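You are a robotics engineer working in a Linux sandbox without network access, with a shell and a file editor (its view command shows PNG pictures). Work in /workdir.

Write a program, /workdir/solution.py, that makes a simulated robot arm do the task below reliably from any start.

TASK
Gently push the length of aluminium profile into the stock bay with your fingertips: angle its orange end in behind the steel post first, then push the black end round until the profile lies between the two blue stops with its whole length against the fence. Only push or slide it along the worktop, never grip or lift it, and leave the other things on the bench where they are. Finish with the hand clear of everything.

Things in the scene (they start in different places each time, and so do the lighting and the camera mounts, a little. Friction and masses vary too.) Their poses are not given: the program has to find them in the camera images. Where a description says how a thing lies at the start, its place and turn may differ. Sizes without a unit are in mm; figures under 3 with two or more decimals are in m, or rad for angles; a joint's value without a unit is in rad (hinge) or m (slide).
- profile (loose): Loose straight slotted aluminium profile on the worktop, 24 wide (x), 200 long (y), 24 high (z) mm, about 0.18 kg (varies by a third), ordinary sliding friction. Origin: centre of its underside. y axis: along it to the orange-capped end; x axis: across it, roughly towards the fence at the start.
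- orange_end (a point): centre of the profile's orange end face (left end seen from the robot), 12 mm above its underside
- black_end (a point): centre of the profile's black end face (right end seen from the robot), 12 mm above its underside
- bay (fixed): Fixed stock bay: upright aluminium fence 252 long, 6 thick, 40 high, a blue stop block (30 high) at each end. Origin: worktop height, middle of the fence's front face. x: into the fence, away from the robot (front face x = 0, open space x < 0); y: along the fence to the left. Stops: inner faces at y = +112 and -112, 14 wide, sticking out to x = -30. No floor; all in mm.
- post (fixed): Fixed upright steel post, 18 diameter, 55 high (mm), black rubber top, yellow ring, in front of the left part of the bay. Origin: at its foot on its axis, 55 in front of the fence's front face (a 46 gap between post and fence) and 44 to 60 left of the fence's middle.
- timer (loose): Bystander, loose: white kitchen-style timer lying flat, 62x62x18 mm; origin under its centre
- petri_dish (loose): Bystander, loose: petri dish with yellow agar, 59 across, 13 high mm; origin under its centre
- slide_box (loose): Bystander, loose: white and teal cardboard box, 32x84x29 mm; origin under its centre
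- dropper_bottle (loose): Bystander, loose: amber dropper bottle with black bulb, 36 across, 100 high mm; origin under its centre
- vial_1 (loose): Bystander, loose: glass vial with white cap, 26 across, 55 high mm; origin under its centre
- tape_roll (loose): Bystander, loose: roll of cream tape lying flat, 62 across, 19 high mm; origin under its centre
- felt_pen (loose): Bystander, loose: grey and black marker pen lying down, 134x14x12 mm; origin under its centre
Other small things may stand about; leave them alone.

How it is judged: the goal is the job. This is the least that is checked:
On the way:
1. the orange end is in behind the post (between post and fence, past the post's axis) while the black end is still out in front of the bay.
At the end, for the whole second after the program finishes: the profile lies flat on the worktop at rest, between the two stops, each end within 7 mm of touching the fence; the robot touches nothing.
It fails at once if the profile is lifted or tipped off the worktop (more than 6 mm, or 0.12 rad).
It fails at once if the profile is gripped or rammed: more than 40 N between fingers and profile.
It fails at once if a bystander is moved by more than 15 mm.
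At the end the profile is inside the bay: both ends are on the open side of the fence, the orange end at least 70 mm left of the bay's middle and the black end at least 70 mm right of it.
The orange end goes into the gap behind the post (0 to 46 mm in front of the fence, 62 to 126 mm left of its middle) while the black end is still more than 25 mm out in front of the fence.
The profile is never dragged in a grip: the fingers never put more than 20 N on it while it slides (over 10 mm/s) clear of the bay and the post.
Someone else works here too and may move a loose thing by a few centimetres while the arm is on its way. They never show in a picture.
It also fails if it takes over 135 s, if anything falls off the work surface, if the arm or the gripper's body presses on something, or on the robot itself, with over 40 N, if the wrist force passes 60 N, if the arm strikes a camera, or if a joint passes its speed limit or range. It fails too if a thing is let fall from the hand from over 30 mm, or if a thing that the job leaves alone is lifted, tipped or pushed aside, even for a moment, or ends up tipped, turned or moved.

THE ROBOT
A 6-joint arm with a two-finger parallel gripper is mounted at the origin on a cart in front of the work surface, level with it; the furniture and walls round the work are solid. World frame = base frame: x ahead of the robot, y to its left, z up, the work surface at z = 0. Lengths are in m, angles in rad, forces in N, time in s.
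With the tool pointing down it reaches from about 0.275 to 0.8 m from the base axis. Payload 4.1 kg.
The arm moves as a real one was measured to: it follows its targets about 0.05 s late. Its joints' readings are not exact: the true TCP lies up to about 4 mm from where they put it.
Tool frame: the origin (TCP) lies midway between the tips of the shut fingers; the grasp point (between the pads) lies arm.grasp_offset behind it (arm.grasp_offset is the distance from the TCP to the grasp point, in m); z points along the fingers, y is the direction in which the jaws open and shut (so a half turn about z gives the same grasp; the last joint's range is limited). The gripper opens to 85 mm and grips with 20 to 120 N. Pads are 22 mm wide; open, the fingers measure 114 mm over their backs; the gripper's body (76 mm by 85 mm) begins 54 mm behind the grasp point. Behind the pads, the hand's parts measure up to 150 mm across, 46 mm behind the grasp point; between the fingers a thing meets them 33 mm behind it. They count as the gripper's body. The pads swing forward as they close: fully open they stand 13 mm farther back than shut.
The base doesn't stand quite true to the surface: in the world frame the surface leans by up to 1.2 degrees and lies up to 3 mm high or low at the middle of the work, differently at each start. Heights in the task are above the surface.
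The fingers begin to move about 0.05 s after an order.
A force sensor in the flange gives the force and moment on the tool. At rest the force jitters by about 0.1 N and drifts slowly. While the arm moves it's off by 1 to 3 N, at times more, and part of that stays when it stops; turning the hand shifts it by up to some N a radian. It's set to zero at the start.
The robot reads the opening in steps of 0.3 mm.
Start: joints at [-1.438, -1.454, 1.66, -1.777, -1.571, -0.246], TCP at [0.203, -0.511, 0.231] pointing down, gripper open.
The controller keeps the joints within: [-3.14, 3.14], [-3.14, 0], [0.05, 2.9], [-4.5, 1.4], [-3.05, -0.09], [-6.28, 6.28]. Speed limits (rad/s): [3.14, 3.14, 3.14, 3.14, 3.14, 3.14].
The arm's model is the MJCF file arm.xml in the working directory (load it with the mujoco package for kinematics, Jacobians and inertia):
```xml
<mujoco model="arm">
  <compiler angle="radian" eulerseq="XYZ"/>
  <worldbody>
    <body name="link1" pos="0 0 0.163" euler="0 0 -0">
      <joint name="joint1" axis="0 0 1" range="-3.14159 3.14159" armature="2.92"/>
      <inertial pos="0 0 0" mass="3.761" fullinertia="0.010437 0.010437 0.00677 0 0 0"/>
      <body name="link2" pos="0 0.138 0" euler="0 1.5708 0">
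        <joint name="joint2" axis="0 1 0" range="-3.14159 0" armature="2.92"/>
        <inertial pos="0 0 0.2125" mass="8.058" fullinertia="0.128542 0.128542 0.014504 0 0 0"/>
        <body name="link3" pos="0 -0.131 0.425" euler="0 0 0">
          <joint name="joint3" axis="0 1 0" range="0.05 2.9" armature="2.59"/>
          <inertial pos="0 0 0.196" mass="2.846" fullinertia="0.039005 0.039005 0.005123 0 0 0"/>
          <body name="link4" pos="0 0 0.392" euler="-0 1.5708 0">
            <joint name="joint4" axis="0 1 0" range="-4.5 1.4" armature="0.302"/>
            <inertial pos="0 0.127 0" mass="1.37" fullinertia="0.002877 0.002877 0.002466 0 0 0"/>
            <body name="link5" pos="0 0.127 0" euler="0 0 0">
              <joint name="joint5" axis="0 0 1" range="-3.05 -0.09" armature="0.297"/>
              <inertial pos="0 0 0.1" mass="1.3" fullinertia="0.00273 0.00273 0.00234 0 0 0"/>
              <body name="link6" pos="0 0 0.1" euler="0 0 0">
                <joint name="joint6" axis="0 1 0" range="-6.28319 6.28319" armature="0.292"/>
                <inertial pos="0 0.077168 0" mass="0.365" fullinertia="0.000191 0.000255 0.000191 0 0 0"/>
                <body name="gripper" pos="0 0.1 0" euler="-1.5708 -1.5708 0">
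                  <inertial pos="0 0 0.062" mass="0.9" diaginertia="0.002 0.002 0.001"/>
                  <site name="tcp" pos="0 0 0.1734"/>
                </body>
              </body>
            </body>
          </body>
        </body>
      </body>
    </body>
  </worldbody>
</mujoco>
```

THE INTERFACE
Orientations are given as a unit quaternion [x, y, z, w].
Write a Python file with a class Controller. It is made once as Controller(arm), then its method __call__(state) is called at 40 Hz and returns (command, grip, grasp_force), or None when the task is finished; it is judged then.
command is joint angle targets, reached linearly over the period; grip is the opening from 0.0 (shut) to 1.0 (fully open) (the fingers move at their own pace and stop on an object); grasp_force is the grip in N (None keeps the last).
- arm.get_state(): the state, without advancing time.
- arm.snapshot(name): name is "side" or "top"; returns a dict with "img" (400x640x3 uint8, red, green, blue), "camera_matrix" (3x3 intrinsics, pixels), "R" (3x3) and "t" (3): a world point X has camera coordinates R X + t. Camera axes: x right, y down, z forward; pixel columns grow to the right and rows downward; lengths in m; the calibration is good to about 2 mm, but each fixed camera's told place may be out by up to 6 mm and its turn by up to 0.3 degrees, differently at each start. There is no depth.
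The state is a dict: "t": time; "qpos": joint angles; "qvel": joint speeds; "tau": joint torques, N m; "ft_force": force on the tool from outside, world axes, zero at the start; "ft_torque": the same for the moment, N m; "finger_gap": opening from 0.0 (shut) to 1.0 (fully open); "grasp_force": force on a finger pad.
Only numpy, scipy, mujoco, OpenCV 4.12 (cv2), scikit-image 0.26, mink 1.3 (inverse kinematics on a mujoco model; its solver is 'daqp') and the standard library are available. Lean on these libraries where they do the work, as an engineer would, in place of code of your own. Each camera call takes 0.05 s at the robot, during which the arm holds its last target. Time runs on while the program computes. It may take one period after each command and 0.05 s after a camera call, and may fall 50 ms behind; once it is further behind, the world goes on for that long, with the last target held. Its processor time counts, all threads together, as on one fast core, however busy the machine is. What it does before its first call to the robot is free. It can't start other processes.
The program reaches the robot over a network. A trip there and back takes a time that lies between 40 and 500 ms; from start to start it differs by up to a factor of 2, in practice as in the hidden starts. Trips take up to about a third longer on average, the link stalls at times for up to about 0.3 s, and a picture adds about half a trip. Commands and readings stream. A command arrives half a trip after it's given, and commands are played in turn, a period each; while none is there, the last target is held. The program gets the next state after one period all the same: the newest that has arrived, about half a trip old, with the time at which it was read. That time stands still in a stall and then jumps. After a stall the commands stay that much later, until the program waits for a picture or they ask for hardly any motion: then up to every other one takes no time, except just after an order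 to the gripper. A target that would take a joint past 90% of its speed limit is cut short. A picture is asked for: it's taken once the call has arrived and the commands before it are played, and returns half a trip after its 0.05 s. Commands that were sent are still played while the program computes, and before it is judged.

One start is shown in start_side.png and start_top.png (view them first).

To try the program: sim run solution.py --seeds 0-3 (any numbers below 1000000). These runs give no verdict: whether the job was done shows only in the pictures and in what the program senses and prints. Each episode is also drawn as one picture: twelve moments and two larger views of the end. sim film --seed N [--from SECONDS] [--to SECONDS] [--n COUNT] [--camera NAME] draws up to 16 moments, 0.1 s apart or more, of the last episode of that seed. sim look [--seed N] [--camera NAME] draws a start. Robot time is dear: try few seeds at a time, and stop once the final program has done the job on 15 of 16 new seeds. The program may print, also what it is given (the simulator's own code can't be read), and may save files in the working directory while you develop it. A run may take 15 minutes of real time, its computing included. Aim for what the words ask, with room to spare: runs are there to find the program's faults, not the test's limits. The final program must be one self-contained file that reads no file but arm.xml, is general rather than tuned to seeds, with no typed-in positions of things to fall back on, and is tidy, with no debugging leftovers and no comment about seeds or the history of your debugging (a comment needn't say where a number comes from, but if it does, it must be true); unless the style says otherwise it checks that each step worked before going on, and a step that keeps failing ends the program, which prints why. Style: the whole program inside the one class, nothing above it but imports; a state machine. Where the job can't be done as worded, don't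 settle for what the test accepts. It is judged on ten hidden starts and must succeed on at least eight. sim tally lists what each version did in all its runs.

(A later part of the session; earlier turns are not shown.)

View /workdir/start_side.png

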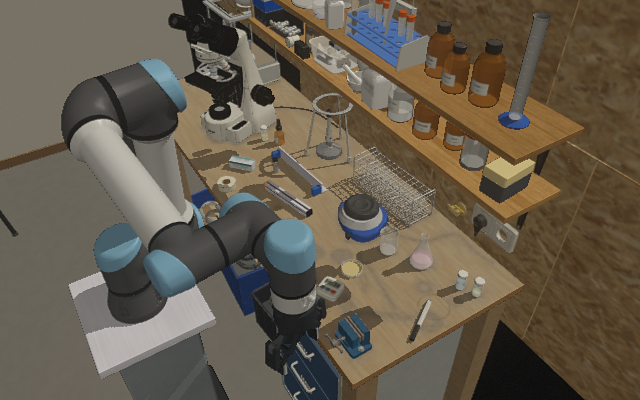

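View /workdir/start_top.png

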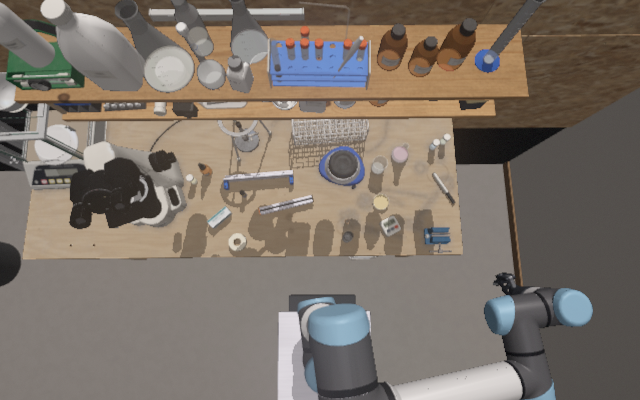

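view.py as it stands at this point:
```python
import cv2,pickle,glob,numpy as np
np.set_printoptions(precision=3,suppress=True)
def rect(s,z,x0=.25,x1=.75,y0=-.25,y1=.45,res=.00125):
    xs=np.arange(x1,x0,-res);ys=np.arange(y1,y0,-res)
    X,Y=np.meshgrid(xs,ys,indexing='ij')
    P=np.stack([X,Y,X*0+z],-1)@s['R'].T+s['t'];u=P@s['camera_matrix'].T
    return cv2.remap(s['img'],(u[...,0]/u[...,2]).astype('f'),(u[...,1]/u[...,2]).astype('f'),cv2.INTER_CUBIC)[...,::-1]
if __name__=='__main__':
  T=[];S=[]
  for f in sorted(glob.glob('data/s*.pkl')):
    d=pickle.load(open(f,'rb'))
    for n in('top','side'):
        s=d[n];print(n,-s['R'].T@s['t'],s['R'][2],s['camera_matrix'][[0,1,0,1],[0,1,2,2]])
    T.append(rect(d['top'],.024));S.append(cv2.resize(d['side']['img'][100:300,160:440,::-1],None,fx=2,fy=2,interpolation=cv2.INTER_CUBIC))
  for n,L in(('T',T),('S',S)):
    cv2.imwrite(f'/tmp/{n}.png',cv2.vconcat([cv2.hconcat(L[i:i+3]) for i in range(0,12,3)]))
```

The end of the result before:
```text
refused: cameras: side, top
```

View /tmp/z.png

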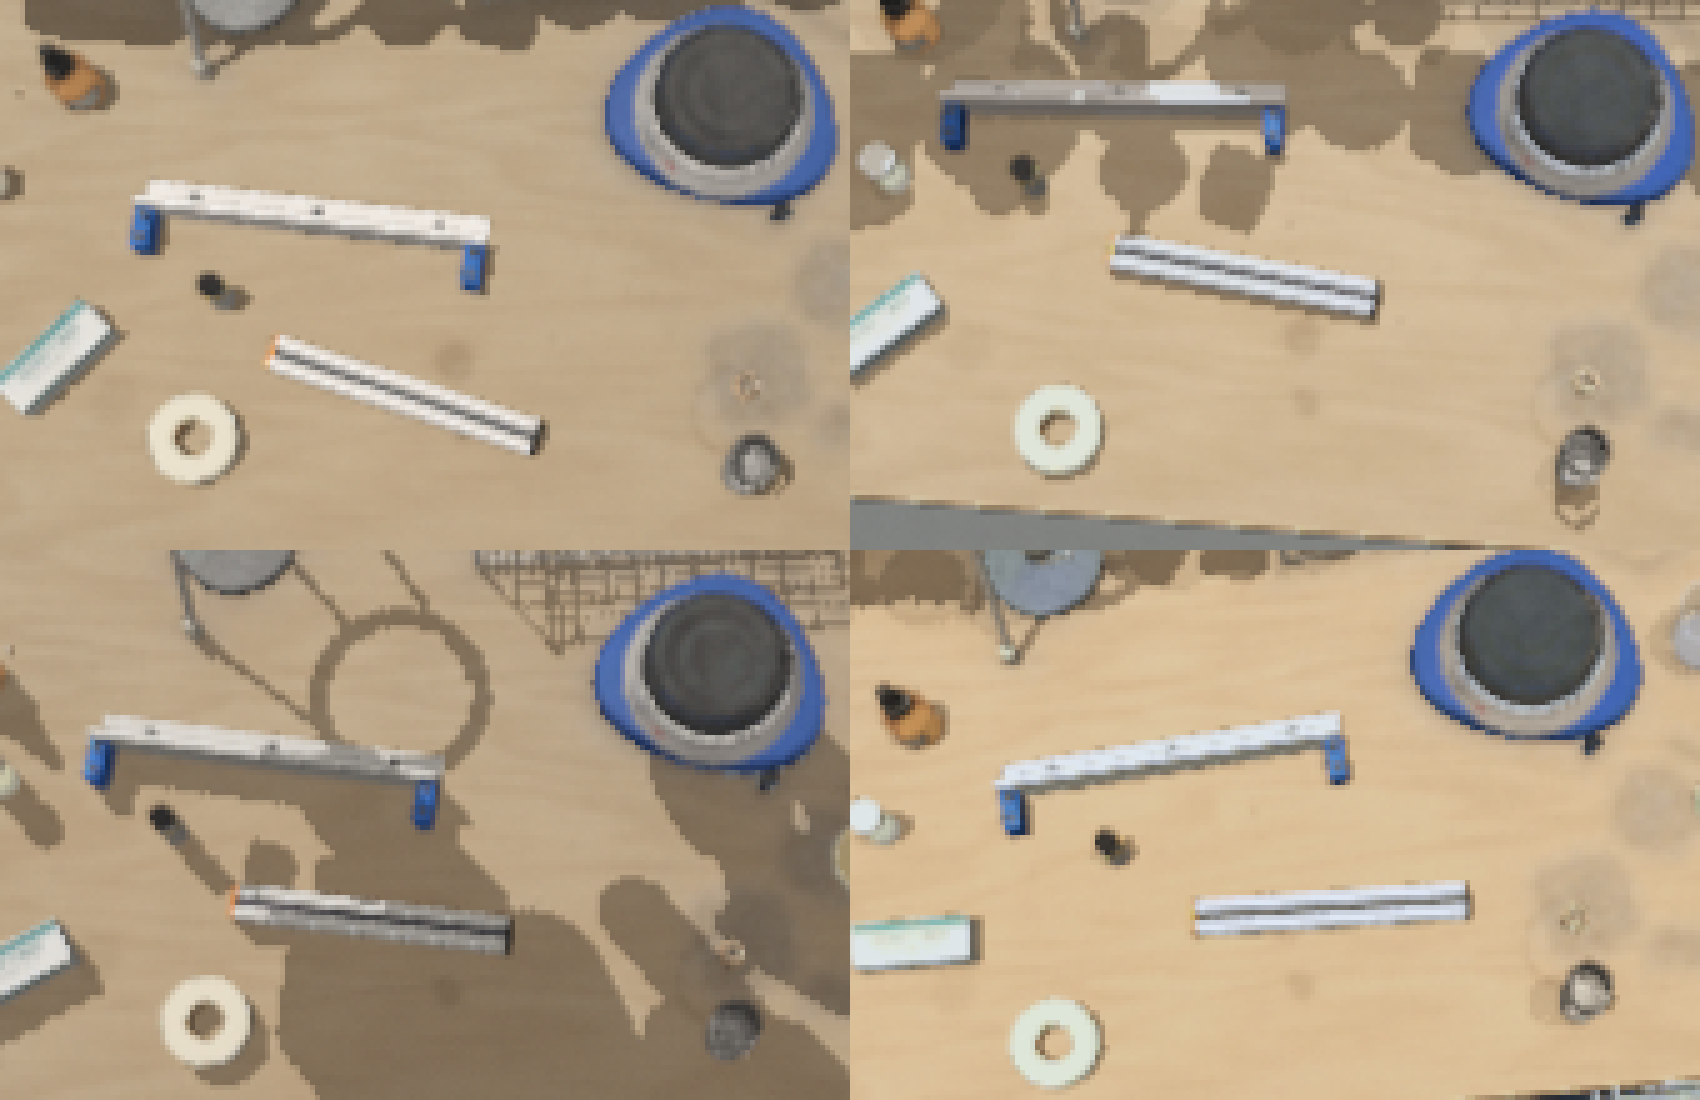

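```bash
cd /workdir; cat > perc.py <<'E'
import itertools
import cv2, numpy as np
from scipy import ndimage
class P:
    LENGTH, WIDTH = 0.200, 0.024
    STOP_Y, STOP_THICK, STOP_DEPTH, STOP_HEIGHT = 0.112, 0.014, 0.030, 0.030
    POST_X, POST_Y, POST_RADIUS, POST_HEIGHT = -0.055, (0.044, 0.060), 0.009, 0.055

    @staticmethod
    def place(pose, points):
        c, s = np.cos(pose[2]), np.sin(pose[2])
        return np.asarray(points) @ np.array([[c, s], [-s, c]]) + pose[:2]

    def compose(self, frame, pose):
        return np.append(self.place(frame, pose[:2]), frame[2] + pose[2])

    def patch(self, picture, frame, xs, ys, height):
        grid = self.place(frame, np.stack(np.meshgrid(xs, ys, indexing="ij"), -1))
        points = np.dstack([grid, np.full(grid.shape[:2], height)])
        rays = (points @ picture["R"].T + picture["t"]) @ picture["camera_matrix"].T
        pixels = (rays[..., :2] / rays[..., 2:]).astype(np.float32)
        return cv2.remap(picture["img"].astype(np.float32), pixels, None, cv2.INTER_LINEAR) + 1.0

    def find_bay(self, picture):
        step = 0.001
        xs, ys = np.arange(0.275, 0.8, step), np.arange(-0.5, 0.5, step)
        rgb = self.patch(picture, np.zeros(3), xs, ys, self.STOP_HEIGHT / 2)
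        blue = (rgb[..., 2] - rgb[..., 0]) / (rgb[..., 2] + rgb[..., 0]) > 0.17
        _, _, stats, centres = cv2.connectedComponentsWithStats(blue.astype(np.uint8))
        blobs = [np.array([xs[0], ys[0]]) + step * c[::-1] for c, a in zip(centres, stats[:, 4]) if 250 < a < 1200]
        print([a for a in stats[:,4] if 100<a<2000],end=' ')
        best, least = None, 0.008
        for right, left in itertools.permutations(blobs, 2):
            span = left - right
            yaw = np.arctan2(-span[0], span[1])
            misfit = abs(np.linalg.norm(span) - 2 * self.STOP_Y - self.STOP_THICK)
            if abs(yaw) < 0.6 and misfit < least:
                least = misfit
                best = self.compose(np.append((left + right) / 2, yaw), [self.STOP_DEPTH / 2, 0, 0])
        print('misfit %.1f'%(least*1e3),end=' ')
        return best

    def find_post(self, picture, bay):
        offsets = np.arange(-0.006, 0.0061, 0.001)
        ys = np.arange(self.POST_Y[0] - 0.016, self.POST_Y[1] + 0.016, 0.0005)
        grey = self.patch(picture, bay, self.POST_X + offsets, ys, self.POST_HEIGHT).mean((0, 2))
        return ys[np.argmin(ndimage.uniform_filter1d(np.log(grey), 28))]

    def find_profile(self, picture, bay):
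        step = 0.002
        xs, ys = np.arange(-0.30, 0.06, step), np.arange(-0.40, 0.25, step)
        rgb = np.log(self.patch(picture, bay, xs, ys, self.WIDTH))
        light = rgb[..., 2]
        cool = rgb[..., 2] - rgb[..., 0]
        cool = np.clip(cool - np.median(cool), 0, 0.5)
        u, v = np.meshgrid(*[np.arange(-52, 53) * step] * 2, indexing="ij")
        best, pose = 0.0, None
        for yaw in np.radians(np.arange(-45, 45.1, 1.5)):
            across, along = u * np.cos(yaw) + v * np.sin(yaw), v * np.cos(yaw) - u * np.sin(yaw)
            inside = abs(along) < self.LENGTH / 2 - 0.003
            slot, left, right = [(inside & (abs(across - at) < 0.0025)).astype(np.float32) for at in (0, -0.008, 0.008)]
            slot, left, right = [cv2.filter2D(light, -1, k / k.sum()) for k in (slot, left, right)]
            score = (np.minimum(left, right) - slot)[xs < -0.006]
            i, j = np.unravel_index(score.argmax(), score.shape)
            if score[i, j] > best:
                best, pose = score[i, j], np.array([xs[i], ys[j], yaw])
        print('score %.2f'%best, np.round(pose*[1e3,1e3,57.3],1),end=' ')
        for _ in range(3):
            pose = self.refine(picture, bay, pose)
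        return pose

    def refine(self, picture, bay, pose):
        ws, ss = np.arange(-0.010, 0.0101, 0.0005), np.arange(-0.120, 0.120, 0.0005) + 0.00025
        rgb = self.patch(picture, self.compose(bay, pose), ws, ss, self.WIDTH)
        blue = rgb[..., 2]
        rails = blue[(abs(ws) > 0.005) & (abs(ws) < 0.0095)].mean(0)
        slope = ndimage.gaussian_filter1d(np.sqrt(rails), 3, order=1)
        gap = round((self.LENGTH - 0.005) / 0.0005)
        k = np.argmax(slope[:-gap] - slope[gap:])
        a=k-8+np.argmax(slope[max(k-8,0):k+9]); b=k+gap-8+np.argmin(slope[k+gap-8:k+gap+9])
        self.dbg=(ss[b]-ss[a])*1e3
        shift = ss[k] + gap * 0.00025
        body = abs(ss) < 0.09
        cuts = blue[:, body].reshape(len(ws), 12, -1).mean(2)
        level = np.minimum(cuts[ws < -0.003].max(0), cuts[ws > 0.003].max(0))
        dark = np.clip(0.85 * level - cuts, 0, None) * (abs(ws) < 0.007)[:, None]
        centre = ws @ dark / (dark.sum(0) + 1e-9)
        at = ss[body].reshape(12, -1).mean(1)
        slope, offset = np.polyfit(at, centre, 1)
        self.res=np.abs(centre-offset-slope*at).max()*1e3; self.con=(1-cuts[abs(ws)<0.003].min(0)/level).min()
        return self.compose(pose, [offset, shift, -slope])

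if __name__=='__main__':
    import glob,pickle,time
    np.set_printoptions(precision=3,suppress=True,linewidth=200)
    p=P();L=[]
    for f in sorted(glob.glob('data/s*.pkl')):
        pic=pickle.load(open(f,'rb'))['top'];t=time.process_time()
        bay=p.find_bay(pic);post=p.find_post(pic,bay);pr=p.find_profile(pic,bay)
        print(bay,'post %.1f'%(post*1e3),np.round(pr*[1e3,1e3,57.3],1),'len %.1f res %.1f con %.2f t %.2f'%(p.dbg,p.res,p.con,time.process_time()-t))
        xs=np.arange(.03,-.2,-.0006);ys=np.arange(.14,-.22,-.0006)
        im=p.patch(pic,bay,xs,ys,.024).clip(0,255).astype('uint8')[...,::-1].copy()
        px=lambda P:np.round(np.stack([(ys[0]-P[:,1])/.0006,(xs[0]-P[:,0])/.0006],1)).astype('int32')
        cv2.polylines(im,[px(p.place(pr,[[.012,.1],[.012,-.1],[-.012,-.1],[-.012,.1]]))],True,(0,0,255))
        for s in(1,-1):cv2.polylines(im,[px(np.array([[0,.112*s],[0,.126*s],[-.03,.126*s],[-.03,.112*s]]))],True,(0,255,0))
        L.append(im)
    cv2.imwrite('/tmp/z.png',cv2.vconcat([cv2.hconcat(L[i:i+3]) for i in range(0,12,3)]))
E
python perc.py
```

View /tmp/z.png

```text
[np.int32(436), np.int32(557)] misfit 1.9 score 0.41 [-112.  -78.  -12.] [ 0.584  0.226 -0.121] post 57.5 [-113.1  -83.1  -11.3] len 196.0 res 0.4 con 0.39 t 0.75
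[np.int32(444), np.int32(368)] misfit 1.0 score 0.36 [-110.  -116.     1.5] [0.61  0.199 0.103] post 49.5 [-111.  -114.3    1.1] len 192.5 res 0.5 con 0.35 t 0.74
[np.int32(1900), np.int32(1259), np.int32(416), np.int32(479)] misfit 1.8 score 0.39 [-120.   -88.    -7.5] [ 0.607  0.186 -0.1  ] post 55.0 [-120.9  -93.7   -8.1] len 196.0 res 0.2 con 0.36 t 0.74
[np.int32(1856), np.int32(1343), np.int32(494), np.int32(442)] misfit 0.3 score 0.40 [-110. -112.    0.] [0.555 0.266 0.027] post 49.5 [-109.5 -110.7   -0.1] len 192.5 res 0.7 con 0.36 t 0.66
[np.int32(396), np.int32(500)] misfit 1.5 score 0.42 [-104.   -96.    -1.5] [ 0.643  0.283 -0.103] post 48.0 [-104.   -95.8   -0.7] len 193.5 res 0.7 con 0.35 t 0.61
[np.int32(439), np.int32(484)] misfit 0.2 score 0.45 [-126.  -78.   -6.] [ 0.636  0.169 -0.059] post 48.0 [-126.6  -81.2   -6.1] len 192.5 res 0.5 con 0.43 t 0.56
[np.int32(1074), np.int32(279), np.int32(134), np.int32(671), np.int32(275), np.int32(400)] misfit 2.2 score 0.39 [-108. -114.    9.] [ 0.561  0.257 -0.035] post 51.0 [-108.4 -112.8    8.4] len 193.5 res 0.6 con 0.34 t 0.55
[np.int32(455), np.int32(565)] misfit 2.6 score 0.47 [-108.  -102.    -4.5] [ 0.6    0.276 -0.069] post 55.0 [-107.8 -101.3   -4.9] len 194.0 res 0.3 con 0.41 t 0.53
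[np.int32(525), np.int32(450)] misfit 1.0 score 0.41 [-128.  -106.   -10.5] [0.649 0.278 0.074] post 58.5 [-126.4  -98.4  -10.4] len 193.0 res 0.2 con 0.37 t 0.61
[np.int32(1581), np.int32(172), np.int32(748), np.int32(309), np.int32(379)] misfit 0.8 score 0.38 [-114.  -78.   -3.] [ 0.602  0.186 -0.092] post 44.5 [-114.8  -82.2   -3.5] len 192.5 res 0.7 con 0.34 t 0.74
[np.int32(433), np.int32(352)] misfit 0.3 score 0.46 [-124. -100.   -6.] [0.602 0.193 0.066] post 49.5 [-123.7  -98.8   -5.5] len 194.0 res 0.6 con 0.39 t 0.61
[np.int32(1984), np.int32(1326), np.int32(471), np.int32(549)] misfit 1.4 score 0.37 [-104.  -94.    0.] [ 0.588  0.249 -0.11 ] post 57.0 [-103.1  -92.3    0.4] len 191.5 res 1.1 con 0.30 t 0.54
```

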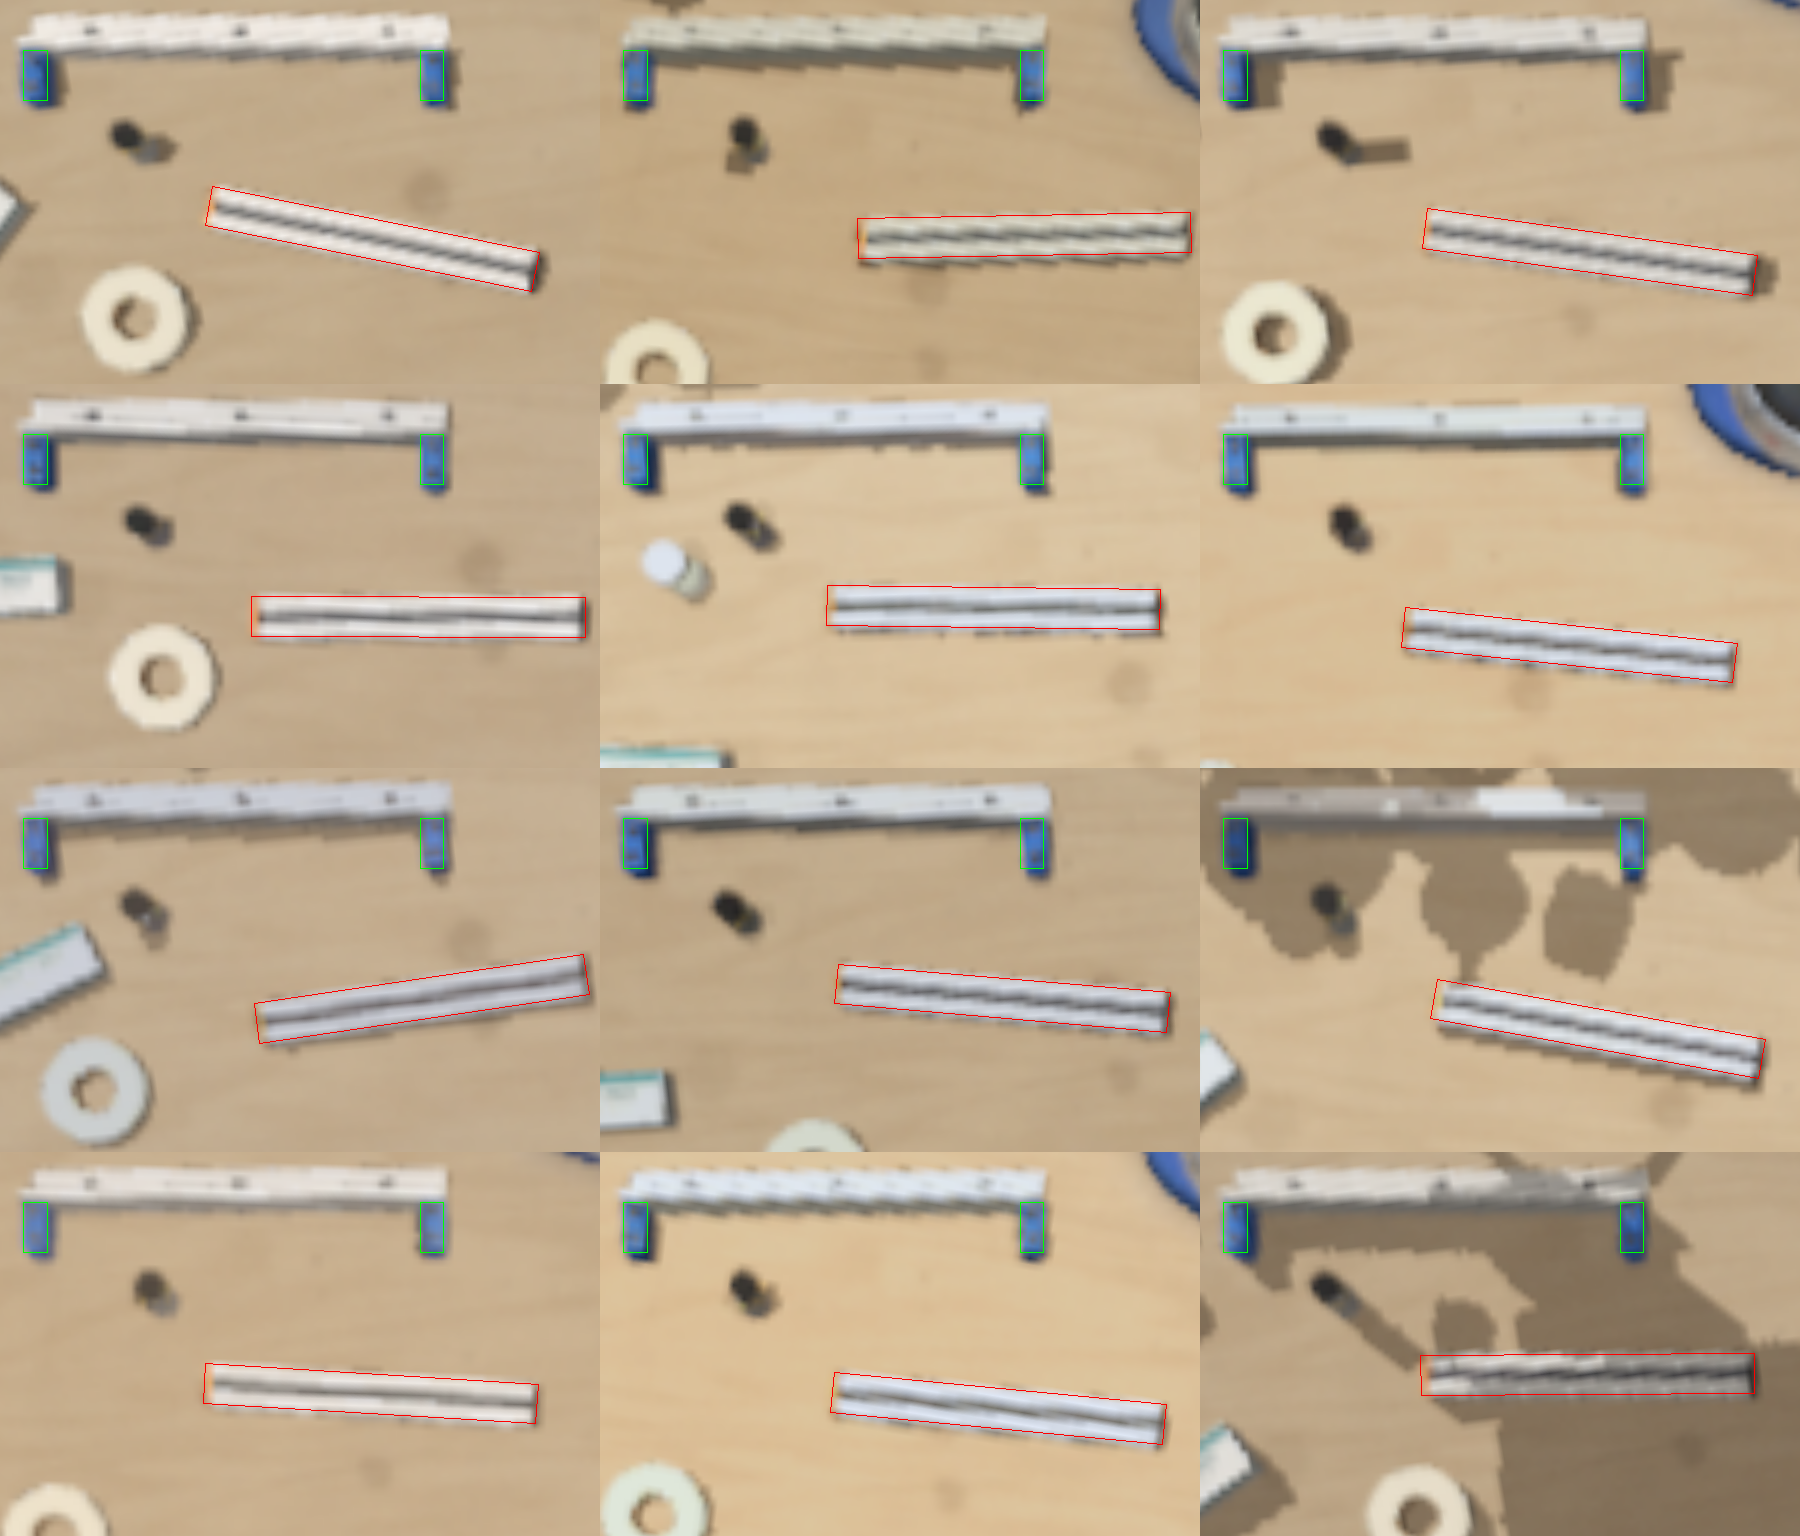

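```bash
cd /workdir; python - <<'E'
src=open('perc.py').read().split("if __name__")[0]
src+='''
import mink, mujoco, pickle, os
class Controller(P):
    def __init__(s, arm):
        s.arm=arm; s.model=mujoco.MjModel.from_xml_path('arm.xml'); s.cfg=mink.Configuration(s.model); s.rd=mink.Configuration(s.model)
        s.task=mink.FrameTask('tcp','site',1.0,1.0); s.gen=s.run(); s.grip=1.0; s.log=[]; s.pics=[]; s.tag=''
    def __call__(s, st):
        s.st=st
        try: next(s.gen)
        except StopIteration:
            pickle.dump((s.log,s.pics),open('data/e%03d.pkl'%len(os.listdir('data')),'wb')); return None
        s.rd.update(st['qpos']); s.log.append((s.tag,st['t'],s.at.copy(),s.rd.get_transform_frame_to_world('tcp','site').translation(),st['ft_force'],st['finger_gap']))
        return s.cfg.q, s.grip, 20
    def ik(s,p):
        c,n=np.cos(p[3]),np.sin(p[3]); R=np.array([[c,n,0],[n,-c,0],[0,0,-1.]])
        s.task.set_target(mink.SE3.from_rotation_and_translation(mink.SO3.from_matrix(R),p[:3]))
        for _ in range(3): s.cfg.integrate_inplace(mink.solve_ik(s.cfg,[s.task],1.0,'daqp',1e-9),1.0)
        s.at=np.array(p)
    def move(s,p,v):
        a=s.at.copy();p=np.array(p);n=int(max(np.linalg.norm((p-a)[:3])/v*1.57,abs(p-a)[3]*1.5,.4)*40)
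        for i in range(1,n+1):
            s.ik(a+(p-a)*(1-np.cos(np.pi*i/n))/2); yield
    def wait(s,t):
        for _ in range(int(t*40)): yield
    def snap(s,tag):
        d={n:s.arm.snapshot(n) for n in('top','side')};s.pics.append((tag,s.at.copy(),d));return d['top']
    def creep(s,d,dist,v,lim):
        f0=s.st['ft_force'].copy();d=np.array(list(d)+[0])
        for i in range(int(dist/v*40)):
            if -(s.st['ft_force']-f0)@d[:3]>lim: return True
            s.ik(s.at+d*v/40); yield
    def run(s):
        s.cfg.update(s.st['qpos']);T=s.cfg.get_transform_frame_to_world('tcp','site');R=T.rotation().as_matrix()
        s.at=np.append(T.translation(),np.arctan2(R[1,0],R[0,0]));print(s.at,R)
        half=np.pi*np.round((s.at[3]+1.0)/np.pi);print(half)
        pic=s.snap('start');bay=s.find_bay(pic);post=s.find_post(pic,bay);pr=s.find_profile(pic,bay)
        look=[.295,.10,.12,half]
        yield from s.move([.33,-.2,.2,(half+s.at[3])/2],.35)
        yield from s.move(look,.35)
        def see():
            pr=s.find_profile(s.snap('look'),bay);print('->',np.round(pr*[1e3,1e3,57.3],1),s.st['t']);return pr
        def hand(pose,off,z): 
            w=s.compose(bay,pose);return np.r_[s.place(w,off),z,w[2]+half]
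        pr=see()
        yield from s.move(hand(pr,[-.045,0],.08),.2)
        s.snap('hover')
        yield from s.move(look,.2)
        pr=see()
        yield from s.move(hand(pr,[-.045,0],.08),.2)
        yield from s.move(hand(pr,[-.045,0],.002),.08)
        s.tag='touch';yield from s.wait(.6)
        yield from s.creep([0,0,-1],.03,.003,3)
        yield from s.wait(.8);z0=s.at[2]+.013;print('z0',z0)
        s.tag='side'
        yield from s.move(hand(pr,[-.045,0],z0-.013+.011),.05)
        s.snap('down')
        th=-np.radians(10);goal=np.array([-.033-(0-pr[1]+.008)*np.tan(-th),pr[1]-.008,th])
        g=s.compose(goal,[-.012,0,0]);print('goal',np.round(g*[1e3,1e3,57.3],1))
        yield from s.move(hand(g,[-.023,0],s.at[2]),.03)
        s.snap('pushed')
        yield from s.move(hand(g,[-.033,0],s.at[2]),.05)
        s.tag='';yield from s.move(s.at+[0,0,.08,0],.15);yield from s.move(look,.2)
        pr=see();s.grip=0.
        b=s.compose(pr,[0,0,0]); bx=(pr[:2]-g[:2])@[np.cos(th),np.sin(th)];print('bias',bx)
        yield from s.move(hand(pr,[-bx,-.13],.08),.2);s.snap('hover')
        yield from s.move(hand(pr,[-bx,-.13],z0+.011),.08)
        s.tag='end';yield from s.move(hand(pr,[-bx,-.108+.0],z0+.011),.025)
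        yield from s.move(hand(pr,[-bx,-.108+.025],z0+.011),.025);s.snap('pushed')
        yield from s.move(hand(pr,[-bx,-.108+.015],z0+.011),.05)
        s.tag='';yield from s.move(s.at+[0,0,.08,0],.15);yield from s.move(look,.2)
        print('exp',np.round(s.compose(pr,[0,.025,0])*[1e3,1e3,57.3],1));pr=see()
        # stiffness against the fence
        f=np.array([0,-.05,0.])
        yield from s.move(hand(f,[-.024-bx,0],.1),.2)
        yield from s.move(hand(f,[-.024-bx,0],z0+.03),.06);s.snap('fence')
        s.tag='fence';yield from s.wait(.6)
        yield from s.creep([np.cos(bay[2]),np.sin(bay[2]),0],.02,.003,4)
        yield from s.wait(.8)
        print('fence at',(s.at[:2]-bay[:2])@[np.cos(bay[2]),np.sin(bay[2])])
        yield from s.move(hand(f,[-.024-bx,0],z0+.03),.06)
        s.tag='';yield from s.move(s.at+[0,0,.08,0],.15)
'''
open('exp.py','w').write(src)
E
sim run exp.py --seeds 1; ls data pics
```

```text
seed 1: ran (59.23 s, 1.77 s of it while the program computed)
  peaks (forces smoothed over 0.04 s; joint_speed as a share of its limit): {'wrist_N': 48.35, 'joint_speed': 0.31}
  printed:
    [ 0.20339222 -0.51099174  0.23130534 -1.19200433] [[ 3.69798372e-01 -9.29112030e-01 -7.53971112e-06]
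     [-9.29112030e-01 -3.69798372e-01  1.79659265e-06]
     [-4.45740875e-06  6.34085927e-06 -1.00000000e+00]]
    -0.0
    [np.int32(444), np.int32(368)] misfit 1.0 score 0.36 [-110.  -116.     1.5] score 0.36 [-110.  -116.     1.5] -> [-111.  -114.3    1.1] 4.1417
    score 0.36 [-110.  -116.     1.5] -> [-111.  -114.3    1.1] 9.4583
    z0 0.0005249999999999561
    goal [ -66.4 -120.2  -10. ]
    score 0.38 [ -74.  -124.   -10.5] -> [ -73.1 -118.8  -10.6] 29.2
    bias -0.006842654270763654
    exp [-68.5 -94.3 -10.6]
    score 0.37 [-66.  -84.  -10.5] -> [-65.1 -80.4 -11. ] 43.3167
    fence at -0.0037323457292409755
seed 1 drawn, picture: /workdir/pics/film_13_1.png
1 run
data:
e012.pkl
s000.pkl
s001.pkl
s002.pkl
s003.pkl
s004.pkl
s005.pkl
s006.pkl
s007.pkl
s008.pkl
s009.pkl
s010.pkl
s011.pkl

pics:
film_13_1.png
look_1.png
look_2.png
look_3.png
```

```bash
cd /workdir; cat > show.py <<'E'
import pickle,sys,numpy as np,cv2
np.set_printoptions(precision=1,suppress=True,linewidth=200)
log,pics=pickle.load(open(sys.argv[1],'rb'))
for tag,k in(('touch',0),('fence',0)):
    L=[l for l in log if l[0]==tag]
    for l in L[(-130 if tag=='touch' else -110)::3]: print(tag,'%.2f'%l[1],l[2][:3]*1e3,l[3]*1e3,l[4])
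for tag in('side','end'):
    L=[l for l in log if l[0]==tag]
    for l in L[::12]: print(tag,'%.2f'%l[1],l[2][:3]*1e3,l[3]*1e3,l[4],l[5])
I=[np.vstack([cv2.resize(d['top']['img'][150:290,200:400,::-1],(400,280),interpolation=cv2.INTER_CUBIC),cv2.resize(d['side']['img'][110:250,200:400,::-1],(400,280),interpolation=cv2.INTER_CUBIC)]) for t,a,d in pics[1:]]
I+=[I[0]*0]*(-len(I)%4)
cv2.imwrite('/tmp/z.png',np.vstack([np.hstack(I[i:i+4]) for i in range(0,len(I),4)]))
E
python show.py data/e012.pkl
```

View /tmp/z.png

View /workdir/pics/film_13_1.png

```text
touch 16.80 [466.8  68.   -5.2] [466.8  68.   -3.7] [0.8 3.9 0.3]
touch 16.88 [466.8  68.   -5.4] [466.8  68.   -4. ] [0.8 3.9 0.2]
touch 16.95 [466.8  68.   -5.7] [466.8  68.   -4.2] [0.7 3.8 0.4]
touch 17.02 [466.8  68.   -5.9] [466.8  68.   -4.4] [0.7 3.9 0.3]
touch 17.09 [466.8  68.   -6.1] [466.8  68.   -4.6] [0.9 3.8 0.2]
touch 17.17 [466.8  68.   -6.3] [466.8  68.   -4.9] [0.9 3.8 0.3]
touch 17.17 [466.8  68.   -6.6] [466.8  68.   -4.9] [0.9 3.8 0.3]
touch 17.22 [466.8  68.   -6.8] [466.8  68.   -5. ] [0.9 4.1 0.4]
touch 17.29 [466.8  68.   -7. ] [466.8  68.   -5.2] [1.  3.9 0.2]
touch 17.46 [466.8  68.   -7.2] [466.8  68.   -5.7] [1.2 4.  0.4]
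touch 17.52 [466.8  68.   -7.5] [466.8  68.   -5.9] [1.3 4.  0.2]
touch 17.61 [466.8  68.   -7.7] [466.8  68.   -6.2] [0.9 4.2 0.3]
touch 17.70 [466.8  68.   -7.9] [466.8  68.   -6.5] [1.2 4.3 0. ]
touch 17.77 [466.8  68.   -8.1] [466.8  68.   -6.7] [1.1 4.3 0.3]
touch 17.85 [466.8  68.   -8.4] [466.8  68.   -6.9] [1.4 4.4 0.4]
touch 17.91 [466.8  68.   -8.6] [466.8  68.   -7.1] [1.3 4.3 0.4]
touch 17.98 [466.8  68.   -8.8] [466.8  68.   -7.3] [1.  4.3 0.2]
touch 18.07 [466.8  68.   -9. ] [466.8  68.   -7.6] [1.1 4.4 0.4]
touch 18.14 [466.8  68.   -9.3] [466.8  68.   -7.8] [1.2 3.9 0.1]
touch 18.21 [466.8  68.   -9.5] [466.8  68.   -8. ] [1.  4.1 0.1]
touch 18.28 [466.8  68.   -9.7] [466.8  68.   -8.2] [1.3 3.9 0.7]
touch 18.34 [466.8  68.   -9.9] [466.8  68.   -8.4] [1.4 4.1 0.4]
touch 18.41 [466.8  68.  -10.2] [466.8  68.   -8.6] [1.2 3.7 0.5]
touch 18.48 [466.8  68.  -10.4] [466.8  68.   -8.8] [1.  3.9 0.4]
touch 18.51 [466.8  68.  -10.6] [466.8  68.   -8.9] [0.9 3.8 0.4]
touch 18.58 [466.8  68.  -10.8] [466.8  68.   -9.1] [1.2 3.9 0.4]
touch 18.69 [466.8  68.  -11.1] [466.8  68.   -9.4] [1.5 3.9 0.2]
touch 18.77 [466.8  68.  -11.3] [466.8  68.   -9.7] [1.4 4.2 0.3]
touch 18.87 [466.8  68.  -11.5] [466.8  68.  -10. ] [1.4 3.7 0.4]
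touch 18.93 [466.8  68.  -11.7] [466.8  68.  -10.1] [1.3 3.8 0.3]
touch 18.98 [466.8  68.  -12. ] [466.8  68.  -10.3] [1.2 3.6 0.3]
touch 19.05 [466.8  68.  -12.2] [466.8  68.  -10.5] [1.4 3.9 0.1]
touch 19.12 [466.8  68.  -12.4] [466.8  68.  -10.7] [ 0.9  3.4 -0. ]
touch 19.20 [466.8  68.  -12.5] [466.9  68.  -10.9] [-1.   4.4  5.5]
touch 19.33 [466.8  68.  -12.5] [466.9  68.  -11. ] [-5.9  5.6 15.1]
touch 19.43 [466.8  68.  -12.5] [467.   68.  -11.1] [-9.3  6.4 21.9]
touch 19.50 [466.8  68.  -12.5] [467.   68.  -11.2] [-12.8   6.8  28.2]
touch 19.57 [466.8  68.  -12.5] [467.   67.9 -11.2] [-15.6   6.7  33.8]
touch 19.64 [466.8  68.  -12.5] [467.1  67.9 -11.3] [-19.2   6.5  40.4]
touch 19.72 [466.8  68.  -12.5] [467.1  67.9 -11.3] [-21.5   6.9  44.1]
touch 19.79 [466.8  68.  -12.5] [467.1  67.9 -11.3] [-20.7   6.7  42.2]
touch 19.83 [466.8  68.  -12.5] [467.1  67.9 -11.3] [-20.7   6.7  42.1]
touch 19.91 [466.8  68.  -12.5] [467.1  67.9 -11.3] [-20.6   6.4  42.1]
touch 19.99 [466.8  68.  -12.5] [467.1  67.9 -11.3] [-20.6   6.6  42.3]
fence 53.98 [607.  148.   30.5] [605.4 147.8  30.5] [0.8 3.9 0.5]
fence 54.02 [607.2 148.   30.5] [605.5 147.8  30.5] [0.9 3.8 0.5]
fence 54.09 [607.5 148.   30.5] [605.7 147.8  30.5] [0.9 3.5 0.2]
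fence 54.17 [607.7 148.   30.5] [605.9 147.8  30.5] [0.7 3.8 0.3]
fence 54.25 [607.9 148.1  30.5] [606.1 147.9  30.5] [0.5 4.  0.3]
fence 54.36 [608.1 148.1  30.5] [606.5 147.9  30.5] [1.1 3.8 0.2]
fence 54.43 [608.4 148.1  30.5] [606.7 147.9  30.5] [0.9 3.8 0.4]
fence 54.48 [608.6 148.1  30.5] [606.8 147.9  30.5] [0.9 3.9 0.2]
fence 54.56 [608.8 148.1  30.5] [607.1 148.   30.5] [0.7 3.9 0.1]
fence 54.66 [609.  148.2  30.5] [607.4 148.   30.5] [1.  3.9 0.3]
fence 54.73 [609.3 148.2  30.5] [607.6 148.   30.5] [1.  3.7 0.2]
fence 54.80 [609.5 148.2  30.5] [607.8 148.   30.5] [ 1.1  3.7 -0.2]
fence 54.88 [609.7 148.2  30.5] [608.  148.1  30.5] [1.  3.7 0.1]
fence 54.93 [609.9 148.3  30.5] [608.2 148.1  30.5] [ 1.1  3.9 -0.1]
fence 55.01 [610.2 148.3  30.5] [608.4 148.1  30.5] [ 1.2  4.  -0.1]
fence 55.09 [610.4 148.3  30.5] [608.7 148.1  30.5] [0.9 4.  0.1]
fence 55.17 [610.6 148.3  30.5] [608.9 148.2  30.5] [1.1 4.4 0.1]
fence 55.24 [610.8 148.4  30.5] [609.1 148.2  30.5] [ 1.   4.3 -0.1]
fence 55.32 [611.1 148.4  30.5] [609.3 148.2  30.5] [1.  4.  0.2]
fence 55.36 [611.3 148.4  30.5] [609.5 148.2  30.5] [1.2 4.  0.2]
fence 55.43 [611.5 148.4  30.5] [609.6 148.2  30.5] [-0.7  3.7  1.2]
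fence 55.55 [611.6 148.4  30.5] [609.7 148.3  30.5] [-4.7  3.2  4. ]
fence 55.63 [611.6 148.4  30.5] [609.8 148.3  30.5] [-8.   2.8  5.7]
fence 55.71 [611.6 148.4  30.5] [609.9 148.3  30.4] [-10.5   2.3   7.7]
fence 55.77 [611.6 148.4  30.5] [609.9 148.3  30.4] [-12.9   1.7   9.2]
fence 55.82 [611.6 148.4  30.5] [609.9 148.3  30.4] [-14.7   1.4   9.9]
fence 55.89 [611.6 148.4  30.5] [610.  148.3  30.4] [-17.4   0.9  12. ]
fence 56.00 [611.6 148.4  30.5] [610.1 148.3  30.4] [-21.2   0.4  14.6]
fence 56.06 [611.6 148.4  30.5] [610.1 148.3  30.4] [-23.1   0.2  15.7]
fence 56.13 [611.6 148.4  30.5] [610.1 148.3  30.4] [-22.9   0.1  15.3]
fence 56.21 [611.6 148.4  30.5] [610.1 148.3  30.4] [-22.8   0.2  15.5]
fence 56.31 [611.6 148.4  30.5] [610.1 148.3  30.4] [-22.9   0.4  15.3]
fence 56.38 [610.4 148.3  30.5] [610.1 148.3  30.4] [-22.9   0.1  15.2]
fence 56.45 [607.5 148.   30.5] [610.1 148.3  30.4] [-22.7   0.2  15.4]
fence 56.52 [603.6 147.6  30.5] [610.1 148.3  30.4] [-23.1   0.3  15.1]
fence 56.60 [600.2 147.3  30.5] [610.1 148.3  30.4] [-22.8  -0.   15.4]
fence 56.67 [598.3 147.1  30.5] [610.1 148.3  30.4] [-22.6   0.1  15.1]
side 20.02 [466.8  68.  -12.4] [467.1  67.9 -11.3] [-20.7   6.7  42.4] 1.001463700234192
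side 20.32 [466.8  68.   -2.4] [467.1  67.9 -11.3] [-20.7   6.8  42.4] 1.001463700234192
side 21.72 [467.5  68.1  -1.5] [466.8  68.   -1.5] [ 1.2  3.9 -0.4] 1.001463700234192
side 22.03 [470.5  68.3  -1.5] [467.1  68.1  -1.5] [ 1.2  4.1 -0.5] 1.001463700234192
side 22.31 [475.6  68.8  -1.5] [469.1  68.2  -1.5] [ 1.2  3.8 -0.2] 1.001463700234192
side 22.52 [482.4  69.4  -1.5] [471.9  68.5  -1.5] [0.9 3.7 0.4] 1.001463700234192
side 22.82 [490.6  70.1  -1.5] [477.7  68.9  -1.5] [1.4 3.7 0.3] 1.001463700234192
side 23.21 [499.4  70.8  -1.5] [487.1  69.8  -1.5] [1.6 4.  0. ] 1.001463700234192
side 23.52 [508.3  71.6  -1.5] [496.1  70.6  -1.5] [ 0.5  4.  -0.5] 1.001463700234192
side 23.83 [516.6  72.3  -1.5] [505.3  71.4  -1.6] [ 0.4  3.2 -0. ] 1.001463700234192
side 24.07 [523.8  73.   -1.5] [512.   72.   -1.6] [-0.   3.6 -0.5] 1.001463700234192
side 24.39 [529.2  73.4  -1.5] [520.5  72.7  -1.6] [-0.1  3.5 -0.6] 1.001463700234192
side 24.64 [532.5  73.7  -1.5] [525.8  73.2  -1.6] [ 0.5  3.5 -0.7] 1.001463700234192
side 25.01 [533.4  73.8  -1.5] [531.3  73.6  -1.6] [ 0.7  3.2 -0.3] 1.001463700234192
side 26.46 [524.4  74.5  -1.5] [533.4  73.8  -1.6] [ 0.4  3.3 -0.2] 1.001463700234192
end 35.69 [545.8 -57.3  11.5] [545.8 -57.3  30.4] [1.6 3.3 0.8] 0.0
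end 36.03 [546.1 -54.4  11.5] [545.8 -57.3  13. ] [1.2 3.3 0.2] 0.0
end 36.27 [546.6 -47.9  11.5] [545.9 -56.7  11.5] [1.1 3.3 0.2] 0.0
end 36.58 [547.2 -40.7  11.5] [546.3 -52.   11.5] [1.4 2.9 0.1] 0.0
end 36.92 [547.6 -36.   11.5] [546.9 -43.9  11.5] [1.4 1.7 0.1] -0.0
end 37.22 [547.7 -34.8  11.5] [547.4 -37.8  11.5] [ 1.4  1.9 -0.4] -0.0
end 37.49 [548.  -30.5  11.5] [547.6 -35.6  11.5] [ 1.4  2.2 -0.4] -0.0
end 37.79 [548.6 -23.5  11.5] [547.8 -33.6  11.5] [ 1.4  2.  -0.4] -0.0
end 38.11 [549.2 -16.3  11.5] [548.2 -27.7  11.5] [ 1.1  2.  -0.4] -0.0
end 38.42 [549.6 -11.5  11.5] [548.9 -19.9  11.5] [ 1.5  2.1 -0.5] -0.0
end 39.98 [549.6 -11.9  11.5] [549.6 -10.5  11.5] [ 1.3  2.4 -0.1] -0.0
end 40.22 [548.9 -20.4  11.5] [549.6 -10.5  11.5] [ 1.3  2.4 -0.2] -0.0
```

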